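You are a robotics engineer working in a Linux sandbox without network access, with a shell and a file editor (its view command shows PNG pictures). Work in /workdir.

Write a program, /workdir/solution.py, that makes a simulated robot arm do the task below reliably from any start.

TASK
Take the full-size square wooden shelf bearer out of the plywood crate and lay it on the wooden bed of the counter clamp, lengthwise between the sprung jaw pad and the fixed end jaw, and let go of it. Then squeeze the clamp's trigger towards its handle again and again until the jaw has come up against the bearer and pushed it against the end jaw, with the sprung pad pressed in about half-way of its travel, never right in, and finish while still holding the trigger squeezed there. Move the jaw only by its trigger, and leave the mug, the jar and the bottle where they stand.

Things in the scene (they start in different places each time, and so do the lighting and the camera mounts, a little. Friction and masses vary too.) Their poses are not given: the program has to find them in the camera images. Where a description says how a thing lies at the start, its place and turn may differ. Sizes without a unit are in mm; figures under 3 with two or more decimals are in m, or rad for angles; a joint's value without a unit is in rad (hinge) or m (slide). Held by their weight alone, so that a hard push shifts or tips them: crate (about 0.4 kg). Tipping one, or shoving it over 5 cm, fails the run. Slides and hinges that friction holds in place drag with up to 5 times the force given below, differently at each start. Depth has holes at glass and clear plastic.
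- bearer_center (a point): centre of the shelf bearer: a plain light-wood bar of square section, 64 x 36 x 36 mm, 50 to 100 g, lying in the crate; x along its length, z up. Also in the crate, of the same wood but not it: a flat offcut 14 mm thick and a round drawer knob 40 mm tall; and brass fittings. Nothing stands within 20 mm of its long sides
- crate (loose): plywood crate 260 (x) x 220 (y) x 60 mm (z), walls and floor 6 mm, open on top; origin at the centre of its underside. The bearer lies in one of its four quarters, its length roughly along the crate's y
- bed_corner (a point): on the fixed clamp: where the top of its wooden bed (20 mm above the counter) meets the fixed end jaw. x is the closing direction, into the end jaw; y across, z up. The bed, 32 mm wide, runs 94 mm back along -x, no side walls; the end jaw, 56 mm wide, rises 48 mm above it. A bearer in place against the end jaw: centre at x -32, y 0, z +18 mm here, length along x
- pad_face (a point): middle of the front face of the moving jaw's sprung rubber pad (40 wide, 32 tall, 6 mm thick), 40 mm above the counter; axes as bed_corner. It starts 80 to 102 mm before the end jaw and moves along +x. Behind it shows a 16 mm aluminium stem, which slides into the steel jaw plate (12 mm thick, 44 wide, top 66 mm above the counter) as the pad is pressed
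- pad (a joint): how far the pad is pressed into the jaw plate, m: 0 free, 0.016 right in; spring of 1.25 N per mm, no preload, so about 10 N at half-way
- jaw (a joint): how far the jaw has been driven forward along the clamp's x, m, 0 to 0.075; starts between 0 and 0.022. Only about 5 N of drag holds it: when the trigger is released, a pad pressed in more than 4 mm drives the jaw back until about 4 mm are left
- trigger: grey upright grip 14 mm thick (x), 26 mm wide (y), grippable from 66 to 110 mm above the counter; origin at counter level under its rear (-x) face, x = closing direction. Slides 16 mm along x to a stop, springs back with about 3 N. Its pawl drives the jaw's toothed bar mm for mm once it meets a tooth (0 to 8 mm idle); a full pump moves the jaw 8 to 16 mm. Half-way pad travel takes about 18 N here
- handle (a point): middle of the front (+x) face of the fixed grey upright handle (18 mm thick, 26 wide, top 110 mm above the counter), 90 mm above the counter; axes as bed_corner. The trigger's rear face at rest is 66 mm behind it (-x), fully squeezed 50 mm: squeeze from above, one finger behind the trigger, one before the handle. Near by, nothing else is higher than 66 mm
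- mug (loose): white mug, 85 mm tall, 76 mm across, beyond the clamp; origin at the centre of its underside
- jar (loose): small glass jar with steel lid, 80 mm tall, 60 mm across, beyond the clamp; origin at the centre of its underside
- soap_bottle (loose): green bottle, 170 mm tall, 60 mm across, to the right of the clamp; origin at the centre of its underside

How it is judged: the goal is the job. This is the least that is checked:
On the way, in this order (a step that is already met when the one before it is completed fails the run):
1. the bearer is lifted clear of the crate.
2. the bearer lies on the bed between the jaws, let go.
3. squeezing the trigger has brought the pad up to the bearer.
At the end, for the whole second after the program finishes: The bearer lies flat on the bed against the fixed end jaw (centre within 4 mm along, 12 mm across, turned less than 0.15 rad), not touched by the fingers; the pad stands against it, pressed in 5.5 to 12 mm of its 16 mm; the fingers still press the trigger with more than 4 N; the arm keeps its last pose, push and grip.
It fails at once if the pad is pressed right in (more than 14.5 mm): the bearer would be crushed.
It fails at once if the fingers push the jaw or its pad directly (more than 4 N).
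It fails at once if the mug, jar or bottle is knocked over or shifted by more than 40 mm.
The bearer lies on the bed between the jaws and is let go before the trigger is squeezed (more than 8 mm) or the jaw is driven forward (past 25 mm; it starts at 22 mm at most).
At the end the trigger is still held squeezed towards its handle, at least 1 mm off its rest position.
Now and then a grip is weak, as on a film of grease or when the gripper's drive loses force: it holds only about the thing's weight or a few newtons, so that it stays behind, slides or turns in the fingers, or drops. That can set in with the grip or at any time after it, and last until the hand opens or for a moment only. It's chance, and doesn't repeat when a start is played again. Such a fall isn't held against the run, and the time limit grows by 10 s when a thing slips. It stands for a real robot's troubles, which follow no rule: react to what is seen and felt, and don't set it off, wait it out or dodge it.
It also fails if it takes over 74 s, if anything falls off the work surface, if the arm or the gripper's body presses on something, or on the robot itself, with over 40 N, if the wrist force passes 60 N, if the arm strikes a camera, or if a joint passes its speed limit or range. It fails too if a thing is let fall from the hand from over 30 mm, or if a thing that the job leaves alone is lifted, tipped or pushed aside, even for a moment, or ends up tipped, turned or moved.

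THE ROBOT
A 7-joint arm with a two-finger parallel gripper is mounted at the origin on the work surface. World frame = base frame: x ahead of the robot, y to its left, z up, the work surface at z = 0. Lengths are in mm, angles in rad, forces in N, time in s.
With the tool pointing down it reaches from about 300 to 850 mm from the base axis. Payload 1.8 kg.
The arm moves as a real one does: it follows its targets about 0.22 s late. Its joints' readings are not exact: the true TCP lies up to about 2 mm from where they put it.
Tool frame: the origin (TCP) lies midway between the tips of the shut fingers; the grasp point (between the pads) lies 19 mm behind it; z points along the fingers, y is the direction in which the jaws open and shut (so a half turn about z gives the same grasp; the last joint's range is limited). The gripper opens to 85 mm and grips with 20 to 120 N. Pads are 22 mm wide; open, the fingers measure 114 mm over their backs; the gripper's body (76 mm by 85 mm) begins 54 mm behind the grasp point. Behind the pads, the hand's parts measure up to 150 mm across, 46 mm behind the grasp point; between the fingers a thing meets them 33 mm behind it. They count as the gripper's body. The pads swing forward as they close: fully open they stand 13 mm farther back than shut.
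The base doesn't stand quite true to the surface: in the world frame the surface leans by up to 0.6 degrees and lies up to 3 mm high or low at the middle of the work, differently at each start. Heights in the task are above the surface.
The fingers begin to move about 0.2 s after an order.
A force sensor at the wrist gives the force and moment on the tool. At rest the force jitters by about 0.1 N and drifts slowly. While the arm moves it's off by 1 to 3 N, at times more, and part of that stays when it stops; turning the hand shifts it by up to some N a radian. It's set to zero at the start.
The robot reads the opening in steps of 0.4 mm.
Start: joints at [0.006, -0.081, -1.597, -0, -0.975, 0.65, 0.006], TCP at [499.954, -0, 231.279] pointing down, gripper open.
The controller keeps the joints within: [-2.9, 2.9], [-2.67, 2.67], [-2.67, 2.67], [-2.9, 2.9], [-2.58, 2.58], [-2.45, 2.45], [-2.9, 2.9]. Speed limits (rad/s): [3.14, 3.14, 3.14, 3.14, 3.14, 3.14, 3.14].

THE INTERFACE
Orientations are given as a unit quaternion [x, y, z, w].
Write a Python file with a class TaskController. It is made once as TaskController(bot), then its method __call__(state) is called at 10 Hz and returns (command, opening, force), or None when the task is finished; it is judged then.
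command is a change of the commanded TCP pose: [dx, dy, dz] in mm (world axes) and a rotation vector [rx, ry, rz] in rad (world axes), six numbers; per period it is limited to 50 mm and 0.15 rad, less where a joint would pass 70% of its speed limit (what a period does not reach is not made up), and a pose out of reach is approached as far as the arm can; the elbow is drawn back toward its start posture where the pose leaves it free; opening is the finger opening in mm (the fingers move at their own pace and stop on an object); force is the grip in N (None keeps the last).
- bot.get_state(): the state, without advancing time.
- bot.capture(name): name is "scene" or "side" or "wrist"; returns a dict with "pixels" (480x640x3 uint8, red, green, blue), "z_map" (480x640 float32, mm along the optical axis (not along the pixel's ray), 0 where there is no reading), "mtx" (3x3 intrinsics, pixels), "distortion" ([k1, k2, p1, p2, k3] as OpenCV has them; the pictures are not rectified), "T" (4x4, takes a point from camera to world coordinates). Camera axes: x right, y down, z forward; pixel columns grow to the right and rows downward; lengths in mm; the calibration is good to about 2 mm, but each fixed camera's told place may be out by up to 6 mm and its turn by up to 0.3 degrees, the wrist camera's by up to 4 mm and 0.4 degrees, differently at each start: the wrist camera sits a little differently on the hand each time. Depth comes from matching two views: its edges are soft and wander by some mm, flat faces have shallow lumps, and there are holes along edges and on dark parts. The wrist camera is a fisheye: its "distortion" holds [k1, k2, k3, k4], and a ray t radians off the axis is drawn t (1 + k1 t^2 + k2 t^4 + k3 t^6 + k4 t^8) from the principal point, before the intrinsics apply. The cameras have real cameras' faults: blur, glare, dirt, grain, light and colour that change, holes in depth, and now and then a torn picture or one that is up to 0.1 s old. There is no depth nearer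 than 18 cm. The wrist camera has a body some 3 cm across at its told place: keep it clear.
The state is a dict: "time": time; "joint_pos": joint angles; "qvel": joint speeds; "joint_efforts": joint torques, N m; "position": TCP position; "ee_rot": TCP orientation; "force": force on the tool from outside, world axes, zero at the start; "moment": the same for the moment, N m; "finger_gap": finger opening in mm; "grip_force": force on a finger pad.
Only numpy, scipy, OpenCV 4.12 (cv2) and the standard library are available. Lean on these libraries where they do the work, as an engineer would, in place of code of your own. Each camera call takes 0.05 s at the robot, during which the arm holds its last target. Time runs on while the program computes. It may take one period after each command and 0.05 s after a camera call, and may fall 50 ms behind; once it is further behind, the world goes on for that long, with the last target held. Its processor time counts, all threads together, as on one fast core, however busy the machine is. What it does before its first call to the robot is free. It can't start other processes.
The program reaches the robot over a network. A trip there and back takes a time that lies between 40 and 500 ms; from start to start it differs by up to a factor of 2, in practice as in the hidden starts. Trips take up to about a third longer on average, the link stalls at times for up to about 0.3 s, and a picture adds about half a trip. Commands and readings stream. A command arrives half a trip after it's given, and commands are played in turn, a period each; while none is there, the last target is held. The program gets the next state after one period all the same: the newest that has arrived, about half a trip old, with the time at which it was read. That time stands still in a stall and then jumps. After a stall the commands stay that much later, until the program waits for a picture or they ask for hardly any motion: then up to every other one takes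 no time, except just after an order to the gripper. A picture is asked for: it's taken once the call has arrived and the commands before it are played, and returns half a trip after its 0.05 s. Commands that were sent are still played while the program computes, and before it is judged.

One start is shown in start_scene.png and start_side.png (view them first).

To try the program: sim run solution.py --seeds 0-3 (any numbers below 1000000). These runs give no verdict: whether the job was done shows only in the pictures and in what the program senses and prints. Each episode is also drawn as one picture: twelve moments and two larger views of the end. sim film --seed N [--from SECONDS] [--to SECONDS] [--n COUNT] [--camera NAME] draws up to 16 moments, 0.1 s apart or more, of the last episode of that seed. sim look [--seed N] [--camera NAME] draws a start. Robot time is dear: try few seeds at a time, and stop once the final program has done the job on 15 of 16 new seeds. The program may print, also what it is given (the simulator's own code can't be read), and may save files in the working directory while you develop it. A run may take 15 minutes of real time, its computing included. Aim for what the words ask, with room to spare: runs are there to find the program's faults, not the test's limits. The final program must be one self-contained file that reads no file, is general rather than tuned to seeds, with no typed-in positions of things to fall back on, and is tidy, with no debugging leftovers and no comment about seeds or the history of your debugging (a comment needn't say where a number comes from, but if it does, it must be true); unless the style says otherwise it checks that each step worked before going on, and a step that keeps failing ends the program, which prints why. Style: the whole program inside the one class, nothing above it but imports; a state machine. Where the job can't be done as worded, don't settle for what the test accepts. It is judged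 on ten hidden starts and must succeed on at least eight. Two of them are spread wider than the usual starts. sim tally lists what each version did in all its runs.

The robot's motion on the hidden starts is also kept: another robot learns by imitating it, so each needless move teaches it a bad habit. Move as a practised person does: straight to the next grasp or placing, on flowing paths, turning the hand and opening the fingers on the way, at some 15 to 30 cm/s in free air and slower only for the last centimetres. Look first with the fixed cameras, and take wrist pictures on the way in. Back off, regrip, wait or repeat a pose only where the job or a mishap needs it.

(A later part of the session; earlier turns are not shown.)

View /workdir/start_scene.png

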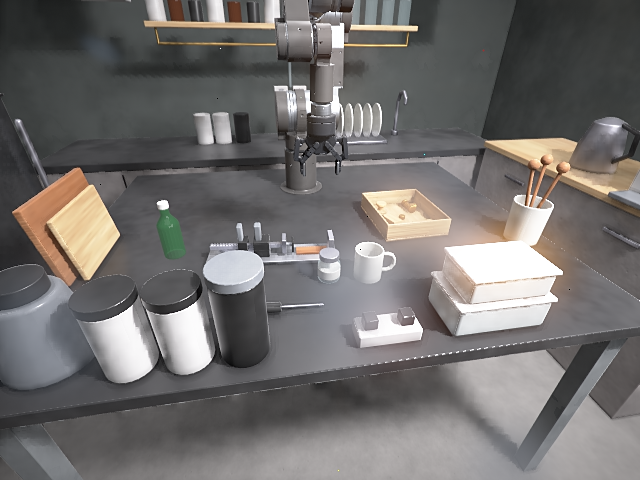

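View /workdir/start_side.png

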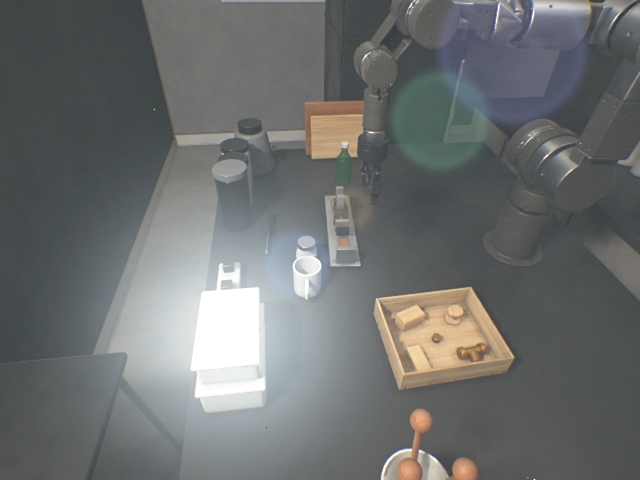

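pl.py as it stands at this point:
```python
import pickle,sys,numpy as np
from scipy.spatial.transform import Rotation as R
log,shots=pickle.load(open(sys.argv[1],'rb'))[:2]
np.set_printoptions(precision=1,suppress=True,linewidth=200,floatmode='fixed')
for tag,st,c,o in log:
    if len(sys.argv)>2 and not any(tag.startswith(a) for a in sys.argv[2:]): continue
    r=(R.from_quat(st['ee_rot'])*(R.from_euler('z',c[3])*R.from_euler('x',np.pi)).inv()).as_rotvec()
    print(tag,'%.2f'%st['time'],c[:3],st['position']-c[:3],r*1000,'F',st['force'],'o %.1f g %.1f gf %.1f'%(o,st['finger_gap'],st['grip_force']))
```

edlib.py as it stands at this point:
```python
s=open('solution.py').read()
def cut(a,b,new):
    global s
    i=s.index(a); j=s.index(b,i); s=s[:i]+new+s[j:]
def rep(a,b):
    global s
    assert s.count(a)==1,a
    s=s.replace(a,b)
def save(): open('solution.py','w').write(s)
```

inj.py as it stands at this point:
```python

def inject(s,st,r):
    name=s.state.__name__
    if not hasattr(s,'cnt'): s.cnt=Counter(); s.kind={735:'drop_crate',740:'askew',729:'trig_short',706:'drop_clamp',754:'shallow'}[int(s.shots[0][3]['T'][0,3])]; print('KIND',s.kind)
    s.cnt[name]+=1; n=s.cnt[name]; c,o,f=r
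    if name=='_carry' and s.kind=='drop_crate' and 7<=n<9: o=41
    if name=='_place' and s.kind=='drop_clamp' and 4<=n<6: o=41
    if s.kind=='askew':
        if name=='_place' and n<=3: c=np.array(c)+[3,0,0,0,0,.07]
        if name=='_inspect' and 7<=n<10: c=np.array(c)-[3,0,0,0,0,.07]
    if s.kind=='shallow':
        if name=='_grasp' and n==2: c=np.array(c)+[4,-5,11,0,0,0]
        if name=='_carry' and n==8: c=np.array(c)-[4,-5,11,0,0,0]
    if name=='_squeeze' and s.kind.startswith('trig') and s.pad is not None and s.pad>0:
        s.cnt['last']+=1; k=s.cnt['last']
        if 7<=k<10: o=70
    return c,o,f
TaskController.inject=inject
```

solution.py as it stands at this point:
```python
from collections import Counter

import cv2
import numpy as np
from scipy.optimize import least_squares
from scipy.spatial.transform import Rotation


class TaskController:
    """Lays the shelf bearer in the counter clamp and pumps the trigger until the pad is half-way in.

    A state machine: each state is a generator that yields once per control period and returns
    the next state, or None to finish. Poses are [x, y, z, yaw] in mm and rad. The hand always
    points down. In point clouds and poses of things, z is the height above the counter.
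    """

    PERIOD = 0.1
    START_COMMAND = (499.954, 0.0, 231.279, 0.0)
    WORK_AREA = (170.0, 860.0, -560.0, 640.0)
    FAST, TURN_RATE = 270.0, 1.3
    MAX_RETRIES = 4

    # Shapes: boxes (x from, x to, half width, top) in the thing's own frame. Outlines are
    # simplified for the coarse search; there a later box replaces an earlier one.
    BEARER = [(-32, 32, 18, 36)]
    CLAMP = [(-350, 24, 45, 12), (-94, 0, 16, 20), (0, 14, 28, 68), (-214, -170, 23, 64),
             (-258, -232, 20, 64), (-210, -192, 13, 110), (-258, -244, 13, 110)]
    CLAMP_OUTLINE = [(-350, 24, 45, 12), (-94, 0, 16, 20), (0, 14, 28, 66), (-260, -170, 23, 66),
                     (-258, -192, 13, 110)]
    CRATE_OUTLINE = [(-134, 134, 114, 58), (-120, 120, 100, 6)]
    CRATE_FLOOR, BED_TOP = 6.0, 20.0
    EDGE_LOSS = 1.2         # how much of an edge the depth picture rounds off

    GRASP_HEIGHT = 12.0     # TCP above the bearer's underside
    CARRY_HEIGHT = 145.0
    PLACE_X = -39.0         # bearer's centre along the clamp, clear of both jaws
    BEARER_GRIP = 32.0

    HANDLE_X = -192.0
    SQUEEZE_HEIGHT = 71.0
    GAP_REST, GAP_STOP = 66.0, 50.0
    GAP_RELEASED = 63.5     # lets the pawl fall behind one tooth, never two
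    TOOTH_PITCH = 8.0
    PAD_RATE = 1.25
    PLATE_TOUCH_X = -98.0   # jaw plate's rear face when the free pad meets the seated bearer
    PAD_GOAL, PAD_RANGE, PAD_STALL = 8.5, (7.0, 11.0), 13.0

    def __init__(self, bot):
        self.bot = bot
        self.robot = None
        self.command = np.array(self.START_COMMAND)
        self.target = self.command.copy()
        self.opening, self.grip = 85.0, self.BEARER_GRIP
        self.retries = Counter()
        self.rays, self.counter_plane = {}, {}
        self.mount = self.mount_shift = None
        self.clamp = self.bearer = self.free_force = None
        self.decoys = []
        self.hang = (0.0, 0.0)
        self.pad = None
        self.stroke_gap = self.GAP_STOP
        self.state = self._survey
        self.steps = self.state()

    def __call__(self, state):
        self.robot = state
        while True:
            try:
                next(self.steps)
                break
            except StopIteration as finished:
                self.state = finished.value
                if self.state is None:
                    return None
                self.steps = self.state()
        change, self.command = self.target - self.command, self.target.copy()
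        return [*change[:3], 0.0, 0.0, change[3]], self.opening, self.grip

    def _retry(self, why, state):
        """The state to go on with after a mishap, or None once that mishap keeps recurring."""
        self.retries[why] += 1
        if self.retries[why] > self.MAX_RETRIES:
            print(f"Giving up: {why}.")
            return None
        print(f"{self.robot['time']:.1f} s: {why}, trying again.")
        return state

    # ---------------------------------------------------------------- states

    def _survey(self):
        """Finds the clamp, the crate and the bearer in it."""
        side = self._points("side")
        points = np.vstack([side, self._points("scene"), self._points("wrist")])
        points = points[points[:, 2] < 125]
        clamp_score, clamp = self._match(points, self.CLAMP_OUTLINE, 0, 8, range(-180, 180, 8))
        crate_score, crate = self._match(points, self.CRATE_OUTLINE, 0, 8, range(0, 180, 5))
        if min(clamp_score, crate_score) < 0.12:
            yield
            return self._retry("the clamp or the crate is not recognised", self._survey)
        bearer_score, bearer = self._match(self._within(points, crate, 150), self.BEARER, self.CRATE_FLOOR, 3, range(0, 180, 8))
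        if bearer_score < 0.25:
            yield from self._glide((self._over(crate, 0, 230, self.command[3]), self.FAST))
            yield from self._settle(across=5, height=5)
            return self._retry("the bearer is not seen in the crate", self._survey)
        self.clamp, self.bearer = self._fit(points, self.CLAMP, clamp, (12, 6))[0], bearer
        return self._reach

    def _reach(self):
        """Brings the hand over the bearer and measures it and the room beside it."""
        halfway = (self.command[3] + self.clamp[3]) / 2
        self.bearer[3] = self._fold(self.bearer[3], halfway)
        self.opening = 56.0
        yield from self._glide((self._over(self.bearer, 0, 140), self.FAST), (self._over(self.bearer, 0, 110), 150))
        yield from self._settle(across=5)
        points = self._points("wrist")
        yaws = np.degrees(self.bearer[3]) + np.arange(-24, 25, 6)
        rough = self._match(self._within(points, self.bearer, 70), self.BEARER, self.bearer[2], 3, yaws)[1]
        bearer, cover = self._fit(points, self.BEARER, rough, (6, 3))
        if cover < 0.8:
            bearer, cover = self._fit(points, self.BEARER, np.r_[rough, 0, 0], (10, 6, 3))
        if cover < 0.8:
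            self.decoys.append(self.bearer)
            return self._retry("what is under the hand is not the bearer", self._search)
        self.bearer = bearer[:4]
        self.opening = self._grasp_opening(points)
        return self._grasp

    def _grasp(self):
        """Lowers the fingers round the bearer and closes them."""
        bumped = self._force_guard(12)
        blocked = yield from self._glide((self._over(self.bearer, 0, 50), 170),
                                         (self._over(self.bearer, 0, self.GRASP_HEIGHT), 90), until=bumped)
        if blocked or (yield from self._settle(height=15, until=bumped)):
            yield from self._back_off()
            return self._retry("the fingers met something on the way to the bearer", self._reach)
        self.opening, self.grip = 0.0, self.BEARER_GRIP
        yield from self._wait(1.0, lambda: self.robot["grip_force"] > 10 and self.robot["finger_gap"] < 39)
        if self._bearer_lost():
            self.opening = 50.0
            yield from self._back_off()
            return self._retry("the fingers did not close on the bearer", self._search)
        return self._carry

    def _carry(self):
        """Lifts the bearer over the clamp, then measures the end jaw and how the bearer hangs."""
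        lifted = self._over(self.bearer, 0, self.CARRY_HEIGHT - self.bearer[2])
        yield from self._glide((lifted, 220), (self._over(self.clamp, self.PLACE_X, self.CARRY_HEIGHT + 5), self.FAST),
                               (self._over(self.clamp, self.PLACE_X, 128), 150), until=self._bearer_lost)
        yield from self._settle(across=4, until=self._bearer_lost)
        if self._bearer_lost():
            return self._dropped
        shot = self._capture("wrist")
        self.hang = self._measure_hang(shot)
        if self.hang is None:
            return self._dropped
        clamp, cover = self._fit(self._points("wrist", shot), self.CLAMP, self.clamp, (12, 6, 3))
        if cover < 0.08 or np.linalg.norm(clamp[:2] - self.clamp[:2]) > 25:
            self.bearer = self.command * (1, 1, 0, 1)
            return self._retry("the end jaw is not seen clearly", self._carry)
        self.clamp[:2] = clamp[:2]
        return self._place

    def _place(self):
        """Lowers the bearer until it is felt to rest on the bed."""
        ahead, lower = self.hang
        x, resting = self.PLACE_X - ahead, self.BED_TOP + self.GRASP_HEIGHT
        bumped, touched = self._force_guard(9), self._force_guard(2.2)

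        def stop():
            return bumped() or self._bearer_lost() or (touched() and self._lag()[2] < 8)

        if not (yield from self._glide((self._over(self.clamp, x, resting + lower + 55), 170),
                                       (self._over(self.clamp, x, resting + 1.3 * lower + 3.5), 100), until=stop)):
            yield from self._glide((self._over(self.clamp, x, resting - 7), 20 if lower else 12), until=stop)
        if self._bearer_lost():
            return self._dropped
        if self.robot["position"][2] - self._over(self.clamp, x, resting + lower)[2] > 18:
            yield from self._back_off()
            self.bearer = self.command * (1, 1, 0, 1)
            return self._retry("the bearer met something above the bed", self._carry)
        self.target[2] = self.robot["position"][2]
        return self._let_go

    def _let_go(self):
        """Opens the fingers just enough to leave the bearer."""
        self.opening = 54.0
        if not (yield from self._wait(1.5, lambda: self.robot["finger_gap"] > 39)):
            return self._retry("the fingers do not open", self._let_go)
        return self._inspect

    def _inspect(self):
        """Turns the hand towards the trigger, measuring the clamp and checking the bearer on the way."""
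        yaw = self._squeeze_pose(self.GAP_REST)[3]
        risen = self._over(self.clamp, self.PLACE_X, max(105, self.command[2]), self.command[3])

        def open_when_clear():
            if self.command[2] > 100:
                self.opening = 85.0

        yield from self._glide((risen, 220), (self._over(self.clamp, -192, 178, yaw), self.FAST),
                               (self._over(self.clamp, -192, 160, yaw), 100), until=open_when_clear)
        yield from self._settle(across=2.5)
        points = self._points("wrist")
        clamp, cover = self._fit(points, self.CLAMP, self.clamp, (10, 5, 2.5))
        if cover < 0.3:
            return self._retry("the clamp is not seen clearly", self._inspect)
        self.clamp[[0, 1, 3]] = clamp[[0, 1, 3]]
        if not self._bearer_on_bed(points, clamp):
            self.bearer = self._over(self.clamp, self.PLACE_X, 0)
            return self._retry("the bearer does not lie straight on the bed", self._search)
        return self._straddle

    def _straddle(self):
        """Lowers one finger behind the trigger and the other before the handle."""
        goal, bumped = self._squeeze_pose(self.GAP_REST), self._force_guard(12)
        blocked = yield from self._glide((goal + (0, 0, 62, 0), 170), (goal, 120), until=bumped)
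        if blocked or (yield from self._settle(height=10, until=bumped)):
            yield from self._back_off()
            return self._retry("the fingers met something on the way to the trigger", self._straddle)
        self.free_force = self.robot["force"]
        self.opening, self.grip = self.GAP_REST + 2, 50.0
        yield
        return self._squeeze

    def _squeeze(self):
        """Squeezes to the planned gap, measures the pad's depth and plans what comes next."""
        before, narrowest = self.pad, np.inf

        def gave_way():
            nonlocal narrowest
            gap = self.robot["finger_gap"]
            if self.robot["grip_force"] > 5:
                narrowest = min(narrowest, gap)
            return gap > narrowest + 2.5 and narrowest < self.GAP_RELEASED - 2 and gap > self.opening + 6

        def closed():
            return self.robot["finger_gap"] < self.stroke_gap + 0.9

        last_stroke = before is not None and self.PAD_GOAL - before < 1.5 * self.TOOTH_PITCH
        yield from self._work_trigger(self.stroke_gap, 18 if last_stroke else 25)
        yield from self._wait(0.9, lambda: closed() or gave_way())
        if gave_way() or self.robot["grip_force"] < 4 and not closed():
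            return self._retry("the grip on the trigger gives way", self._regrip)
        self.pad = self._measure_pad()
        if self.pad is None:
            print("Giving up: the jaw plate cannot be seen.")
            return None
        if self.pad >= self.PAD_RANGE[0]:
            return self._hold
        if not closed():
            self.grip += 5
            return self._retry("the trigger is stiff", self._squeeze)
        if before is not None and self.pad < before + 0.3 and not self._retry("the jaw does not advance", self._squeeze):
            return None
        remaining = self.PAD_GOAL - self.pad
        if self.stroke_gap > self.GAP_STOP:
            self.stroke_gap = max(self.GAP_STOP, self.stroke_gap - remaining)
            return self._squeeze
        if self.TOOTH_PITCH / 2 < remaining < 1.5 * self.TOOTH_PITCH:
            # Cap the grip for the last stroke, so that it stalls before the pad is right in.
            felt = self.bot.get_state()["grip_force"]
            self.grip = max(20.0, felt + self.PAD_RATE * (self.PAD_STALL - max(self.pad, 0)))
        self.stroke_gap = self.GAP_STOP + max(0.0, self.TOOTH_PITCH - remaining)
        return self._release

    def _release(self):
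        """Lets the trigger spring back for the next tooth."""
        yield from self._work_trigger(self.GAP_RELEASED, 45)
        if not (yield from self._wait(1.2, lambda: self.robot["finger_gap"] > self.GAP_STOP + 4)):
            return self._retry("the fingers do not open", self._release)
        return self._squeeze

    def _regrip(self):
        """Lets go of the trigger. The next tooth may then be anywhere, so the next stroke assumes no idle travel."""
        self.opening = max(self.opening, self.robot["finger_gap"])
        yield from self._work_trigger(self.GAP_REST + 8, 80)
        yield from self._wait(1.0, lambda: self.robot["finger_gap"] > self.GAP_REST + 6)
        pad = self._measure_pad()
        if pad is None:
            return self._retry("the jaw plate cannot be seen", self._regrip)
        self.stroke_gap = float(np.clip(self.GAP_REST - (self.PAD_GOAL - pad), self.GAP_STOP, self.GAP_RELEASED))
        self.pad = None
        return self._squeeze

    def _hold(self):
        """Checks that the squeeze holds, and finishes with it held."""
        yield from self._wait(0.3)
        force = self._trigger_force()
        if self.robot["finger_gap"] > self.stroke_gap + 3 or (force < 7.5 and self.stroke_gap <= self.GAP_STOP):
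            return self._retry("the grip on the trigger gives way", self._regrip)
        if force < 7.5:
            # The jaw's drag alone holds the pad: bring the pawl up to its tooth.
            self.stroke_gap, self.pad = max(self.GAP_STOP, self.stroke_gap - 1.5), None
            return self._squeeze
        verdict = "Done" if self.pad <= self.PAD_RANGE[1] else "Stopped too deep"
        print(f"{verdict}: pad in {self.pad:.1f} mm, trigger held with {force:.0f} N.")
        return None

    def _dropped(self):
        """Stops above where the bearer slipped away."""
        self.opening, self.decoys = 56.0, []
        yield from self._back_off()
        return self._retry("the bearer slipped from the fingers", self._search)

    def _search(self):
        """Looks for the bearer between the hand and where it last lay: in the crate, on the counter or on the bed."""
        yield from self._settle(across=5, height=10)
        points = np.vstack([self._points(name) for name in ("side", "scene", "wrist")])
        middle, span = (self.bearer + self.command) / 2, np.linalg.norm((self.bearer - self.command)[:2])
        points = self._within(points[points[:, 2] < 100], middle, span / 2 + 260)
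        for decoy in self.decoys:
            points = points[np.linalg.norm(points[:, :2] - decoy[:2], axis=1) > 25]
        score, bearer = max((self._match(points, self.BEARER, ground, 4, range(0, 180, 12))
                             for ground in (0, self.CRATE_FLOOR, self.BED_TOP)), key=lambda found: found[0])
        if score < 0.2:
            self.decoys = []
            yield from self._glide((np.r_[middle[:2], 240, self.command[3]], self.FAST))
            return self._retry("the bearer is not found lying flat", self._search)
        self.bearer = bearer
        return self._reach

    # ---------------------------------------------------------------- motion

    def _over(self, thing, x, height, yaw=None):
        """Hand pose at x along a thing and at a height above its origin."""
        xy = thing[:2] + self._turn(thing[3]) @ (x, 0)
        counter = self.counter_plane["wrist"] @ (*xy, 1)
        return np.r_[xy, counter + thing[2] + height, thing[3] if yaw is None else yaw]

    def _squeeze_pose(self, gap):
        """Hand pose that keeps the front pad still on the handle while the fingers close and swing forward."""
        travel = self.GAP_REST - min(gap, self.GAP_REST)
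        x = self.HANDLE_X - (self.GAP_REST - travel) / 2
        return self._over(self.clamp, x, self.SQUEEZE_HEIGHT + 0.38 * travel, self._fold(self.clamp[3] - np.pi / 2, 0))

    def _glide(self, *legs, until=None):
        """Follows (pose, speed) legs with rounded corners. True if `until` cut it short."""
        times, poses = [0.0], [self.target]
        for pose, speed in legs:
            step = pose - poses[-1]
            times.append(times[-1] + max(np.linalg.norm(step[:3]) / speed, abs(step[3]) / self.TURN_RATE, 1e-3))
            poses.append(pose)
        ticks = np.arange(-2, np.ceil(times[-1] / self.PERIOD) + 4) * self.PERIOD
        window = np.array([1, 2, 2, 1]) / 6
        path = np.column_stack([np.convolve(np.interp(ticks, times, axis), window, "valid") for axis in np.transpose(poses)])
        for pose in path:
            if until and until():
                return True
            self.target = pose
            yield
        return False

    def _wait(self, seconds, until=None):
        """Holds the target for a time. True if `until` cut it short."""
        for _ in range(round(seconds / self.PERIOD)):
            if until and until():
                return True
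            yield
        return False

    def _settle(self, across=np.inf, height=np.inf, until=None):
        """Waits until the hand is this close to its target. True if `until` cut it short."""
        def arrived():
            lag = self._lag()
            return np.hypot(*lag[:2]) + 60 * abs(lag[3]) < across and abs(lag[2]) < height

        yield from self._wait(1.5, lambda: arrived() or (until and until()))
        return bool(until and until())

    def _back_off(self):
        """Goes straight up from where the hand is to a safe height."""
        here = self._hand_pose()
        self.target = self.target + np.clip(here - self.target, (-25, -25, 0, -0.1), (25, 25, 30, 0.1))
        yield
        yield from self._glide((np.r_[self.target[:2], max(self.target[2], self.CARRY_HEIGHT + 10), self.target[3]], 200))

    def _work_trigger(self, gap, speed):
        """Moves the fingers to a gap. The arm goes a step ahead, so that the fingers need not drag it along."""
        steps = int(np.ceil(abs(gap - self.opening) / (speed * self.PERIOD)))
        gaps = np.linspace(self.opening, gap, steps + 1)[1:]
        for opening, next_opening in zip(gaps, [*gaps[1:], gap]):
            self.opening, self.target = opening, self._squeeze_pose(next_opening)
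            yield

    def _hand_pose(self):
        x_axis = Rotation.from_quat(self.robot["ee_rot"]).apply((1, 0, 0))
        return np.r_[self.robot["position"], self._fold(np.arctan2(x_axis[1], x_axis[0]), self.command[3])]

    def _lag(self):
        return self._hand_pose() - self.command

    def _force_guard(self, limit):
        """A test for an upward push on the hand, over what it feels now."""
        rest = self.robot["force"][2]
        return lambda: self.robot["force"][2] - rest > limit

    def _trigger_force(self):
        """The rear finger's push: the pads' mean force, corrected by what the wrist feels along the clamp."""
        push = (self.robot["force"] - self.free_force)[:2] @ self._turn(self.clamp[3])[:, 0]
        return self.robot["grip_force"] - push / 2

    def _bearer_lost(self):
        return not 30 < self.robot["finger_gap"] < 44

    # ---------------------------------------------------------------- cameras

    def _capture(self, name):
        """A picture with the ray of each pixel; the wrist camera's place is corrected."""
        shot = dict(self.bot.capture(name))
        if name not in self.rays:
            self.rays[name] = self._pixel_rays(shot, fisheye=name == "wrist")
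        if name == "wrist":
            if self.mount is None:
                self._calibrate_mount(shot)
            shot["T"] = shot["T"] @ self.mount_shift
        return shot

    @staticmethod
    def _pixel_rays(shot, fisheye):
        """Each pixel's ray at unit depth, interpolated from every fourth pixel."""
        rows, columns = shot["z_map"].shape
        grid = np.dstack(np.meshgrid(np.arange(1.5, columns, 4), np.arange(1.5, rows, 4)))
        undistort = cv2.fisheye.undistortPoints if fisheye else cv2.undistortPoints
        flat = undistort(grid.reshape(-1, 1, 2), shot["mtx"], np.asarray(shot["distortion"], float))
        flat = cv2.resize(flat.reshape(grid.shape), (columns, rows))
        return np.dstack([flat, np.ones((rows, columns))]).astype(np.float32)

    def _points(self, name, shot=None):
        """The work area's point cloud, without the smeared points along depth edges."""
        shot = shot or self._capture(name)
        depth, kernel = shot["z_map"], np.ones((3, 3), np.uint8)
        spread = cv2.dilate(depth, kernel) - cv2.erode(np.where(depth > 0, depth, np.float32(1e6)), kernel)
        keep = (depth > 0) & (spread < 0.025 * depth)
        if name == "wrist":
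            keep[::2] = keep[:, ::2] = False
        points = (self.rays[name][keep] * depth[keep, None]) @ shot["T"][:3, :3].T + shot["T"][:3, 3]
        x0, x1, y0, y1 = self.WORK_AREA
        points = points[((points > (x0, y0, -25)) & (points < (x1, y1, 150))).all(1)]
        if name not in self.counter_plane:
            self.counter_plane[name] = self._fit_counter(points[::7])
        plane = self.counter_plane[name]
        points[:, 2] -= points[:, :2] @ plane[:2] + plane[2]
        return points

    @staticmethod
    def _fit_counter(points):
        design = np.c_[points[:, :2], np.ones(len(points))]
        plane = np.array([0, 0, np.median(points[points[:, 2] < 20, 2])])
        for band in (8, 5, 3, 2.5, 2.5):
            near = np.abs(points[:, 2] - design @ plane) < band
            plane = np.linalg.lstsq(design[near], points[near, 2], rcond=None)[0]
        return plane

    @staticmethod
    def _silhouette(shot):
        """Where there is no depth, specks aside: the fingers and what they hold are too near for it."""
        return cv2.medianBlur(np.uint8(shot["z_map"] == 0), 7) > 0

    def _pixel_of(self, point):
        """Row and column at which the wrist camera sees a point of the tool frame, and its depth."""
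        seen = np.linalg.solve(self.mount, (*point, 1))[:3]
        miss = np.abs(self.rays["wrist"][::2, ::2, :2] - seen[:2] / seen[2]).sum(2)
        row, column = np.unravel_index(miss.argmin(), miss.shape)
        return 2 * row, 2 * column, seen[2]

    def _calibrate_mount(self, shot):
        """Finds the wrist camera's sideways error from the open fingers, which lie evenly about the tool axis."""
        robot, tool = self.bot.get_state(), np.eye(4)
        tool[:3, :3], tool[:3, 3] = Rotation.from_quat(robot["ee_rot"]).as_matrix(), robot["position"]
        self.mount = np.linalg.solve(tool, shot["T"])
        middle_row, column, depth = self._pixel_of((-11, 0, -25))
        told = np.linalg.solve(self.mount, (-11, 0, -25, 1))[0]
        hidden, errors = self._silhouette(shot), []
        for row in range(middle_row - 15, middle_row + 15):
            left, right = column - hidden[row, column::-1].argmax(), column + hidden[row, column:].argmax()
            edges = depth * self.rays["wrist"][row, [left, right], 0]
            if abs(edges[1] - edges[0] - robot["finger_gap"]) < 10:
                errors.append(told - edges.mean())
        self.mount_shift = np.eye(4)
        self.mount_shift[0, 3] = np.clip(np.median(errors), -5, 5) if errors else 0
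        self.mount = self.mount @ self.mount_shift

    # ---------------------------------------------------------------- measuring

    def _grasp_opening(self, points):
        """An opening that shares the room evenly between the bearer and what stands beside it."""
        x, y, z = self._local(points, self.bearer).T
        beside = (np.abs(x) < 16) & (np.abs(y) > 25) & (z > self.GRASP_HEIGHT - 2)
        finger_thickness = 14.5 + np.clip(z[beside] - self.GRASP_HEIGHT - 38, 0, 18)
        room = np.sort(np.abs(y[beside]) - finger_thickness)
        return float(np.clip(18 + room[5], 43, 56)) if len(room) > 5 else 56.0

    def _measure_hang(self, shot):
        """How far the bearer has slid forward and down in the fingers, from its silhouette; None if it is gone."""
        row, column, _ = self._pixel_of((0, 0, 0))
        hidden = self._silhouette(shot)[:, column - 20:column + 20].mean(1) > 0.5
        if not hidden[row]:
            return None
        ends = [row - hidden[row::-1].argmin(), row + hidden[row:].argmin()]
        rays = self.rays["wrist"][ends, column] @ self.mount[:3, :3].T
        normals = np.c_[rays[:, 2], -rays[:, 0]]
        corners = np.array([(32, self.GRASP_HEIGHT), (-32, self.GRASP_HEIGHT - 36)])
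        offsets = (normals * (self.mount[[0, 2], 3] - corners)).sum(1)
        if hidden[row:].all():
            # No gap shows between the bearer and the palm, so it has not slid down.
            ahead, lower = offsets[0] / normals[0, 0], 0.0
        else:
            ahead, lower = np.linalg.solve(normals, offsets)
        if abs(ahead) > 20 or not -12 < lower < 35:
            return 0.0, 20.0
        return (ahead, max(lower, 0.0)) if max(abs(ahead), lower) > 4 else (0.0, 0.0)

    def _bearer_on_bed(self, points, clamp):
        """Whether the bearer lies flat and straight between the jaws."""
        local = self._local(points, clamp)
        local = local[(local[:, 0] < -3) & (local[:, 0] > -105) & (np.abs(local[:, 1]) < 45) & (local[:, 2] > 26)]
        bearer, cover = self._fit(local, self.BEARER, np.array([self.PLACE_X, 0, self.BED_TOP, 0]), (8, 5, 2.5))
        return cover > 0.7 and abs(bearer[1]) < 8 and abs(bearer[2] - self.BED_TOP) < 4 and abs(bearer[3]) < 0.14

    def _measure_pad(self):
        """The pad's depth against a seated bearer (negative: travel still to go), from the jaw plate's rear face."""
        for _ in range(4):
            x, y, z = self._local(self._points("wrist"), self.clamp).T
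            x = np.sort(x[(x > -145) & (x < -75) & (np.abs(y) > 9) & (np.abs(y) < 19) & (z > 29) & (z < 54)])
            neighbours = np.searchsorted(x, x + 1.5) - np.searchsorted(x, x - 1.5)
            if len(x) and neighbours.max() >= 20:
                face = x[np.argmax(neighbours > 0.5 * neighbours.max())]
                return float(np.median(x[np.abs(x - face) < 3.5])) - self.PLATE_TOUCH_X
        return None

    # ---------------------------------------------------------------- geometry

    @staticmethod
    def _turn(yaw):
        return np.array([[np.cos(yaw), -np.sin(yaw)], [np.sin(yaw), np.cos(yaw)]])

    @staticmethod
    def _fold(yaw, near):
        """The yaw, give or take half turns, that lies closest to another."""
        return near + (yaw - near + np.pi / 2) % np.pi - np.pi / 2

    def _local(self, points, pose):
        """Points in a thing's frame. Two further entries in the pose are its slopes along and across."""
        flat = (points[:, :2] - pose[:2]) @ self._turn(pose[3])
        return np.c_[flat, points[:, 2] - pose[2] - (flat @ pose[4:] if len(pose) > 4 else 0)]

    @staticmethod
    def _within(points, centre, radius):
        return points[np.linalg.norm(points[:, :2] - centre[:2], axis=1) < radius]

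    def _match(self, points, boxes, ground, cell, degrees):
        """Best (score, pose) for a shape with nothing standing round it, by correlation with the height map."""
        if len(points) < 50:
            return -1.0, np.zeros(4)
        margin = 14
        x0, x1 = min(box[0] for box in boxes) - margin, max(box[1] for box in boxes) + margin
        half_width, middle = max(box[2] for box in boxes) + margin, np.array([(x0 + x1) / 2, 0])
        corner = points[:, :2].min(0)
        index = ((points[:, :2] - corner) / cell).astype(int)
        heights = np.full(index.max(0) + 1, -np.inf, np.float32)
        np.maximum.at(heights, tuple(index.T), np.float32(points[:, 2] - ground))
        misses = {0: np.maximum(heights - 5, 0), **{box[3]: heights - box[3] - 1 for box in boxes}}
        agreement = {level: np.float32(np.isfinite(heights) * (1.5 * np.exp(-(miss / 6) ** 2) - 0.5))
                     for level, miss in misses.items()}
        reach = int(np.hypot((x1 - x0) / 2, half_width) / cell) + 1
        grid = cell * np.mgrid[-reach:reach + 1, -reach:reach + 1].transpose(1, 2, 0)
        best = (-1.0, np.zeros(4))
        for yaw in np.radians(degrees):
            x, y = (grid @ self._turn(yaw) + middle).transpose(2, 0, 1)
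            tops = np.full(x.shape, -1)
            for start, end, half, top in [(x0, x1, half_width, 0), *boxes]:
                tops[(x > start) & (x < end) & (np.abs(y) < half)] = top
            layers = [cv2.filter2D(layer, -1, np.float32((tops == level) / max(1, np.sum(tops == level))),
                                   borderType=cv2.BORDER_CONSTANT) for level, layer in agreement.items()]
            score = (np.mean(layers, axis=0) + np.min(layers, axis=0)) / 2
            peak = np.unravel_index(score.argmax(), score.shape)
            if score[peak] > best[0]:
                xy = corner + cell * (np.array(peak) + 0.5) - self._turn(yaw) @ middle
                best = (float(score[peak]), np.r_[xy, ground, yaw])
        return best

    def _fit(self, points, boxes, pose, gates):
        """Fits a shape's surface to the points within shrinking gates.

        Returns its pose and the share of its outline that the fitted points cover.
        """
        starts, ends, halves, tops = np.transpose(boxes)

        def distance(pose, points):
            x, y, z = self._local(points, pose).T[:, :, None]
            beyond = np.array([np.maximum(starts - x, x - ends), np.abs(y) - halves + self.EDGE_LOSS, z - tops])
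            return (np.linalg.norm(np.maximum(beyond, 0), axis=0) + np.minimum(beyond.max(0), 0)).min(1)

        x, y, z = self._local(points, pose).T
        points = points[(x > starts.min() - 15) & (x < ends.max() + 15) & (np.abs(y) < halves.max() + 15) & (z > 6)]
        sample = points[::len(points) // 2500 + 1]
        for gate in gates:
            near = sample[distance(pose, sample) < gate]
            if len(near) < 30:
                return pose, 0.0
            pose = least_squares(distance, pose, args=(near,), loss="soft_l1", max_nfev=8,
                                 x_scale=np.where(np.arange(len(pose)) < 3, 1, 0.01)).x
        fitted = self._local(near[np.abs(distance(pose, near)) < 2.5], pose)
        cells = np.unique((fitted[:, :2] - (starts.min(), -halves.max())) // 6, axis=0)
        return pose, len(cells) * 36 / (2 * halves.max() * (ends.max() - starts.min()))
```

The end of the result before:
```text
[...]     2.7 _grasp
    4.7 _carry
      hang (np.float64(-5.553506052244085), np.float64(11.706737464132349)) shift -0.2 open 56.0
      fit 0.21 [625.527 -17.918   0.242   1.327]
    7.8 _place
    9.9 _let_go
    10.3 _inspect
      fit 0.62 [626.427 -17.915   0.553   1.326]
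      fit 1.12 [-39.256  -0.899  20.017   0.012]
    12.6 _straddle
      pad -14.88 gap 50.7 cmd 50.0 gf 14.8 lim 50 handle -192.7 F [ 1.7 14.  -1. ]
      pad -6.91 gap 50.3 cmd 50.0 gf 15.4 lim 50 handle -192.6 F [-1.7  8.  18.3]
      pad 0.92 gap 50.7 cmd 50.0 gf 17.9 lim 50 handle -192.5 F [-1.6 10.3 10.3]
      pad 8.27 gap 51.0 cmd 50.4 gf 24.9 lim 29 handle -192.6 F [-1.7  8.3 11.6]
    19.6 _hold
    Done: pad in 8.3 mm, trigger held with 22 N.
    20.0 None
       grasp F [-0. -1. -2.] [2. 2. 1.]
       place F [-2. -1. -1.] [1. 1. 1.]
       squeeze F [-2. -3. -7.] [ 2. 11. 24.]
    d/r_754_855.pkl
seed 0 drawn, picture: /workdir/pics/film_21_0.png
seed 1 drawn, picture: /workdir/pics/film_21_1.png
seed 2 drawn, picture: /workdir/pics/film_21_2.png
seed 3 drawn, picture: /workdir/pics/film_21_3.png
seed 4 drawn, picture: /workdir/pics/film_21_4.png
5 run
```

```bash
cd /workdir; sim film --seed 1 --from 13 --to 19.4 --n 12 --camera wrist; for f in 735_863 706_889 729_879; do python3 pl.py d/r_$f.pkl place let_go | tail -12; done
```

```text
picture: /workdir/pics/part_0_1.png
place 13.65 [475.5  55.7  41.7] [-0.1 -0.1 14.1] [-0.3  0.7  0.0] F [-9.0 -4.0 -1.1] o 0.0 g 35.2 gf 34.0
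place 13.76 [475.5  55.7  41.1] [-0.3 -0.1  7.6] [-0.4  1.1  0.0] F [-8.4 -4.1 -0.7] o 0.0 g 35.2 gf 34.0
place 13.86 [475.5  55.7  40.1] [-0.2 -0.1  4.9] [-0.3  0.7  0.1] F [-8.9 -4.0 -0.7] o 0.0 g 35.2 gf 34.0
place 13.96 [475.5  55.7  38.9] [ 0.2 -0.0  4.5] [-0.2 -0.3  0.1] F [-9.2 -4.0 -0.1] o 0.0 g 35.2 gf 34.0
place 14.06 [475.5  55.7  37.7] [ 0.5 -0.0  4.8] [-0.2 -0.9  0.1] F [-8.5 -3.6 -0.3] o 0.0 g 35.2 gf 34.0
place 14.16 [475.5  55.7  36.5] [ 0.4 -0.0  5.0] [-0.2 -0.9  0.1] F [-8.5 -3.6 -0.4] o 0.0 g 35.2 gf 34.0
place 14.26 [475.5  55.7  35.3] [ 0.3 -0.0  5.1] [-0.2 -0.6  0.1] F [-8.5 -4.1 -0.7] o 0.0 g 35.2 gf 34.0
place 14.36 [475.5  55.7  34.1] [ 0.1 -0.0  5.0] [-0.2 -0.3  0.1] F [-8.6 -4.1 -0.6] o 0.0 g 35.2 gf 34.0
let_go 14.46 [475.5  55.7  38.8] [ 0.6 -0.1  0.0] [-0.4 -0.8  0.2] F [-9.7 -4.8  5.7] o 54.0 g 35.2 gf 34.8
let_go 14.56 [475.5  55.7  38.8] [ 0.7 -0.1 -0.0] [-0.5 -0.1  0.2] F [-11.6  -4.8  14.1] o 54.0 g 35.2 gf 35.9
let_go 14.66 [475.5  55.7  38.8] [ 0.7 -0.1 -0.0] [-0.6  0.6  0.2] F [-13.3  -4.7  19.6] o 54.0 g 35.2 gf 36.5
let_go 14.76 [475.5  55.7  38.8] [ 0.7 -0.1 -0.0] [-0.6  0.6  0.2] F [-13.0  -4.7  19.4] o 54.0 g 35.2 gf 36.5
place 16.02 [576.9 -89.5  34.9] [ 0.2 -0.1 21.7] [-0.2  0.1 -0.1] F [-2.7 -0.8 -1.6] o 0.0 g 35.2 gf 33.9
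place 16.12 [576.9 -89.5  34.7] [ 0.1 -0.1 14.0] [-0.1  0.3 -0.1] F [-3.0  0.2 -1.9] o 0.0 g 35.2 gf 33.9
place 16.23 [576.9 -89.5  34.1] [-0.3 -0.0  7.4] [-0.0  1.0 -0.1] F [-1.8 -0.5 -0.7] o 0.0 g 35.2 gf 33.9
place 16.32 [576.9 -89.5  33.1] [-0.2 -0.1  5.0] [-0.1  0.7 -0.1] F [-2.3 -0.3 -1.0] o 0.0 g 35.2 gf 33.9
place 16.43 [576.9 -89.5  31.9] [ 0.2 -0.1  4.5] [-0.3 -0.4 -0.0] F [-2.8 -0.3 -1.0] o 0.0 g 35.2 gf 33.9
place 16.52 [576.9 -89.5  30.7] [ 0.5 -0.2  4.9] [-0.4 -1.0 -0.1] F [-2.4 -0.3 -1.0] o 0.0 g 35.2 gf 33.9
place 16.62 [576.9 -89.5  29.5] [ 0.4 -0.2  5.1] [-0.4 -0.9 -0.0] F [-2.5  0.0 -0.7] o 0.0 g 35.2 gf 33.9
place 16.73 [576.9 -89.5  28.3] [ 0.2 -0.1  5.1] [-0.3 -0.6 -0.1] F [-2.5 -0.6  1.2] o 0.0 g 35.2 gf 34.1
let_go 16.82 [576.9 -89.5  33.3] [ 0.6 -0.3  0.0] [-0.4 -0.8  0.0] F [-3.9 -0.3  7.7] o 54.0 g 35.2 gf 35.0
let_go 16.93 [576.9 -89.5  33.3] [ 0.6 -0.3 -0.0] [-0.4 -0.2  0.1] F [-5.5  0.2 12.8] o 54.0 g 35.2 gf 35.6
let_go 17.02 [576.9 -89.5  33.3] [ 0.6 -0.3 -0.0] [-0.3  0.3  0.1] F [-6.5  0.3 17.3] o 54.0 g 35.2 gf 36.1
let_go 17.12 [576.9 -89.5  33.3] [ 0.6 -0.3 -0.0] [-0.3  0.3  0.1] F [-6.6  0.1 17.2] o 54.0 g 35.2 gf 36.1
place 8.13 [619.0 -13.9  43.1] [-0.1 -0.0 14.8] [-0.3  0.8  0.1] F [-0.5  2.4 -0.7] o 0.0 g 35.2 gf 39.0
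place 8.23 [619.0 -13.9  42.7] [-0.4 -0.1  7.9] [-0.3  1.3  0.1] F [-0.5  2.3 -1.1] o 0.0 g 35.2 gf 39.0
place 8.33 [619.0 -13.9  41.7] [-0.3 -0.1  4.7] [-0.3  1.0  0.1] F [-0.5  2.3 -1.1] o 0.0 g 35.2 gf 39.0
place 8.43 [619.0 -13.9  40.1] [ 0.1 -0.1  4.7] [-0.4 -0.1  0.1] F [-0.3  2.1 -1.0] o 0.0 g 35.2 gf 39.0
place 8.53 [619.0 -13.9  38.1] [ 0.5 -0.1  6.0] [-0.4 -1.1  0.1] F [-0.2  2.4 -0.7] o 0.0 g 35.2 gf 39.0
place 8.63 [619.0 -13.9  36.1] [ 0.5 -0.1  7.0] [-0.4 -1.1  0.1] F [-0.4  2.1 -1.0] o 0.0 g 35.2 gf 39.0
place 8.72 [619.0 -13.9  34.1] [ 0.4 -0.1  7.7] [-0.4 -0.8  0.1] F [ 0.1  2.2 -1.4] o 0.0 g 35.2 gf 39.0
place 8.83 [619.0 -13.9  32.1] [ 0.2 -0.1  7.6] [-0.4 -0.3  0.1] F [-0.6  1.9 -0.7] o 0.0 g 35.2 gf 39.0
let_go 8.93 [619.0 -13.9  38.8] [ 0.8 -0.2  0.0] [-0.6 -1.4  0.1] F [-0.8  2.1  7.6] o 54.0 g 35.2 gf 40.1
let_go 9.03 [619.0 -13.9  38.8] [ 0.8 -0.2 -0.0] [-0.6 -0.4  0.2] F [-3.9  2.4 15.0] o 54.0 g 35.2 gf 40.9
let_go 9.13 [619.0 -13.9  38.8] [ 0.8 -0.2 -0.0] [-0.6  0.1  0.2] F [-5.0  2.4 19.7] o 54.0 g 35.2 gf 41.5
let_go 9.23 [619.0 -13.9  38.8] [ 2.0 -0.3 -0.7] [-0.8 -3.8  0.2] F [1.2 2.4 0.9] o 54.0 g 37.7 gf 0.0
```

View /workdir/pics/part_0_1.png

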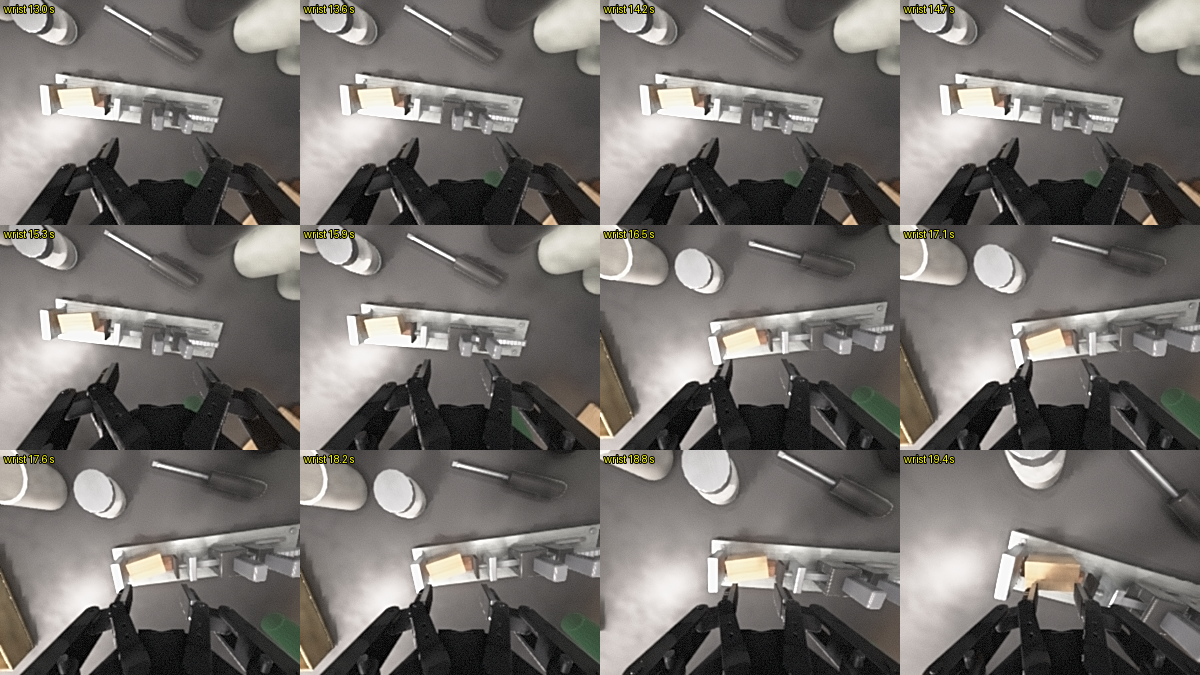

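```bash
cd /workdir; cat > ed.py <<'E'
from edlib import *
rep("FAST, TURN_RATE = 270.0, 1.3","FAST, TURN_RATE = 270.0, 1.2")
rep("    BEARER_GRIP = 32.0\n","    BEARER_GRIP = 32.0\n    FULL_COVER = 0.92       # share of the bearer's outline that a fit must find\n")
cut("        bearer, cover = self._fit(points, self.BEARER, rough, (6, 3))","        self.opening = self._grasp_opening",'''        for guess, gates in ((rough, (6, 3)), (self.bearer, (6, 3)), (np.r_[rough, 0, 0], (10, 6, 3))):
            bearer, cover = self._fit(points, self.BEARER, guess, gates)
            if cover > self.FULL_COVER:
                break
        else:
            self.decoys.append(self.bearer)
            return self._retry("what is under the hand is not the bearer", self._search)
        self.bearer = bearer[:4]
''')
cut("        bumped = self._force_guard(12)\n        blocked = yield from self._glide((self._over(self.bearer, 0, 50)","        if blocked or (yield from self._settle(height=15",'''        bumped, speed = self._force_guard(12), 100 if self.opening > 44 else 25
        blocked = yield from self._glide((self._over(self.bearer, 0, 60), 170),
                                         (self._over(self.bearer, 0, self.GRASP_HEIGHT), speed), until=bumped)
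''')
cut("        if not self._bearer_on_bed(points, clamp):","        return self._straddle\n",'''        bearer = self._bearer_on_bed(points, clamp)
        if bearer is None:
            return self._retry("the bearer is not on the bed", self._search)
        if abs(bearer[1]) > 8 or abs(bearer[3]) > 0.12:
            self.bearer = np.r_[self.clamp[:2] + self._turn(self.clamp[3]) @ bearer[:2], bearer[2], self.clamp[3] + bearer[3]]
            return self._retry("the bearer lies askew on the bed", self._reach)
''')
rep('''        self.opening = 54.0
''','''        self.opening, self.bearer = 54.0, self.command * (1, 1, 0, 1)
''')
rep('''        middle, span =''','''        if self._bearer_on_bed(points, self.clamp) is not None:
            return self._inspect
        middle, span =''')
rep("for ground in (0, self.CRATE_FLOOR, self.BED_TOP)","for ground in (0, self.CRATE_FLOOR, self.CLAMP[0][3])")
rep('''        risen = self._over(self.clamp, self.PLACE_X, max(105, self.command[2]), self.command[3])
''','''        risen = self.target.copy()
        risen[2] = max(risen[2], self._over(self.clamp, 0, 105)[2])
''')
cut("    def _bearer_on_bed","    def _measure_pad",'''    def _bearer_on_bed(self, points, clamp):
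        """The bearer's pose in the clamp's frame if it lies flat between the jaws, else None."""
        local = self._local(points, clamp)
        local = local[(local[:, 0] < -2) & (local[:, 0] > -105) & (np.abs(local[:, 1]) < 50) & (local[:, 2] > 26)]
        fits = (self._fit(local, self.BEARER, np.array([x, 0, self.BED_TOP, 0]), (10, 6, 4, 2.5))
                for x in (self.PLACE_X, self.PLACE_X - 20))
        return next((pose for pose, cover in fits if cover > self.FULL_COVER and abs(pose[2] - self.BED_TOP) < 4), None)

''')
rep('''        yield from self._wait(1.5, lambda: arrived() or (until and until()))
''','''        for _ in range(2):
            if (yield from self._wait(1.3, lambda: arrived() or (until and until()))):
                break
            # The controller cut a step short: send the missing part.
            self.command += np.clip(self._lag(), (-25, -25, -25, -0.12), (25, 25, 25, 0.12))
''')
save()
E
python3 ed.py
python3 - <<'E'
s=open('/workdir/inj.py').read()
s=s.replace("if name=='_inspect' and 7<=n<10: c=np.array(c)-[3,0,0,0,0,.07]","if name=='_inspect' and n==5: c=np.array(c)-[9,0,0,0,0,.07]")
s=s.replace("'drop_crate',740","'drop_bed',740").replace("    if s.kind=='askew':","    if name=='_place' and s.kind=='drop_bed' and 7<=n<9: o=41\n    if s.kind=='askew':")
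open('/workdir/inj.py','w').write(s)
E
cat solution.py devtail.py inj.py > dev.py; sim run dev.py --seeds 0-1
```

```text
seed 0: stopped at 8.43 s: the force at the wrist passed 60 N (8.43 s, 0.4 s of it while the program computed)
  peaks (forces smoothed over 0.04 s; joint_speed as a share of its limit): {'wrist_N': 61.72, 'joint_speed': 0.46}
  printed:
      match 0.37 [485.44  98.16   0.     1.33]
      match 0.34 [390.   372.     0.     0.61]
      match 0.56 [364.59 298.72   6.     0.56]
      fit 0.70 [485.977  96.449   0.039   1.284]
    0.0 _reach
    KIND drop_bed
      match 0.71 [365.19 296.29   6.     0.45]
      fit 1.05 [362.553 295.364   3.779   0.455]
    2.9 _grasp
    4.8 _carry
      hang (0.0, 0.0) shift -1.6 open 56.0
      fit 0.21 [486.34   93.128  -0.668   1.285]
    7.0 _place
    8.3 _inspect
seed 1: ran (33.11 s, 0.42 s of it while the program computed)
  peaks (forces smoothed over 0.04 s; joint_speed as a share of its limit): {'wrist_N': 26.21, 'joint_speed': 0.33}
  printed:
      match 0.36 [571.63  -8.92   0.     1.88]
      match 0.32 [422.   348.05   0.     0.17]
      match 0.52 [485.27 334.68   6.     1.82]
      fit 0.71 [582.534 -14.269   0.168   1.842]
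    0.0 _reach
    KIND askew
      match 0.76 [485.9  332.61   6.     1.71]
      fit 1.03 [485.677 331.719   5.564   1.723]
    3.0 _grasp
    4.8 _carry
      hang (0.0, 0.0) shift 2.9 open 56.0
      fit 0.20 [584.279 -16.551   0.377   1.847]
    7.5 _place
    9.4 _let_go
    9.7 _inspect
      fit 0.62 [581.64  -15.256   0.74    1.848]
      fit 1.12 [-41.699  -8.488  19.92    0.203]
    13.2 s: the bearer lies askew on the bed, trying again.
    13.2 _reach
      match 0.58 [604.82 -54.81  19.92   2.05]
      fit 1.03 [605.268 -54.196  20.528   2.039]
    15.4 _grasp
    17.2 _carry
      hang (0.0, 0.0) shift 2.9 open 56.0
      fit 0.21 [584.627 -16.613   0.382   1.843]
    18.5 _place
    20.5 _let_go
    20.8 _inspect
      fit 0.62 [581.444 -14.843   0.75    1.849]
      fit 1.12 [-39.45   -1.642  19.914  -0.   ]
    23.3 _straddle
      pad -23.07 gap 50.3 cmd 50.0 gf 20.6 lim 50 handle -192.6 F [ 5.1  9.5 -0.9]
      pad -14.75 gap 50.3 cmd 50.0 gf 14.5 lim 50 handle -192.6 F [  2.6   5.7 -22.6]
      pad -6.76 gap 50.7 cmd 50.0 gf 17.2 lim 50 handle -192.5 F [ 3.8  7.7 -6.3]
      pad 1.45 gap 50.3 cmd 50.0 gf 19.7 lim 50 handle -192.6 F [  3.    3.9 -20.1]
      pad 7.77 gap 51.4 cmd 50.9 gf 27.6 lim 29 handle -192.7 F [ 4.   6.9 -2.8]
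    31.2 _hold
    Done: pad in 7.8 mm, trigger held with 25 N.
    31.6 None
       grasp F [-2. -1. -1.] [2. 2. 1.]
       place F [-2. -1. -1.] [1. 2. 1.]
       squeeze F [ -2.  -5. -20.] [ 3. 10. 10.]
    d/r_740_882.pkl
seed 0 drawn, picture: /workdir/pics/film_23_0.png
seed 1 drawn, picture: /workdir/pics/film_23_1.png
2 run
```

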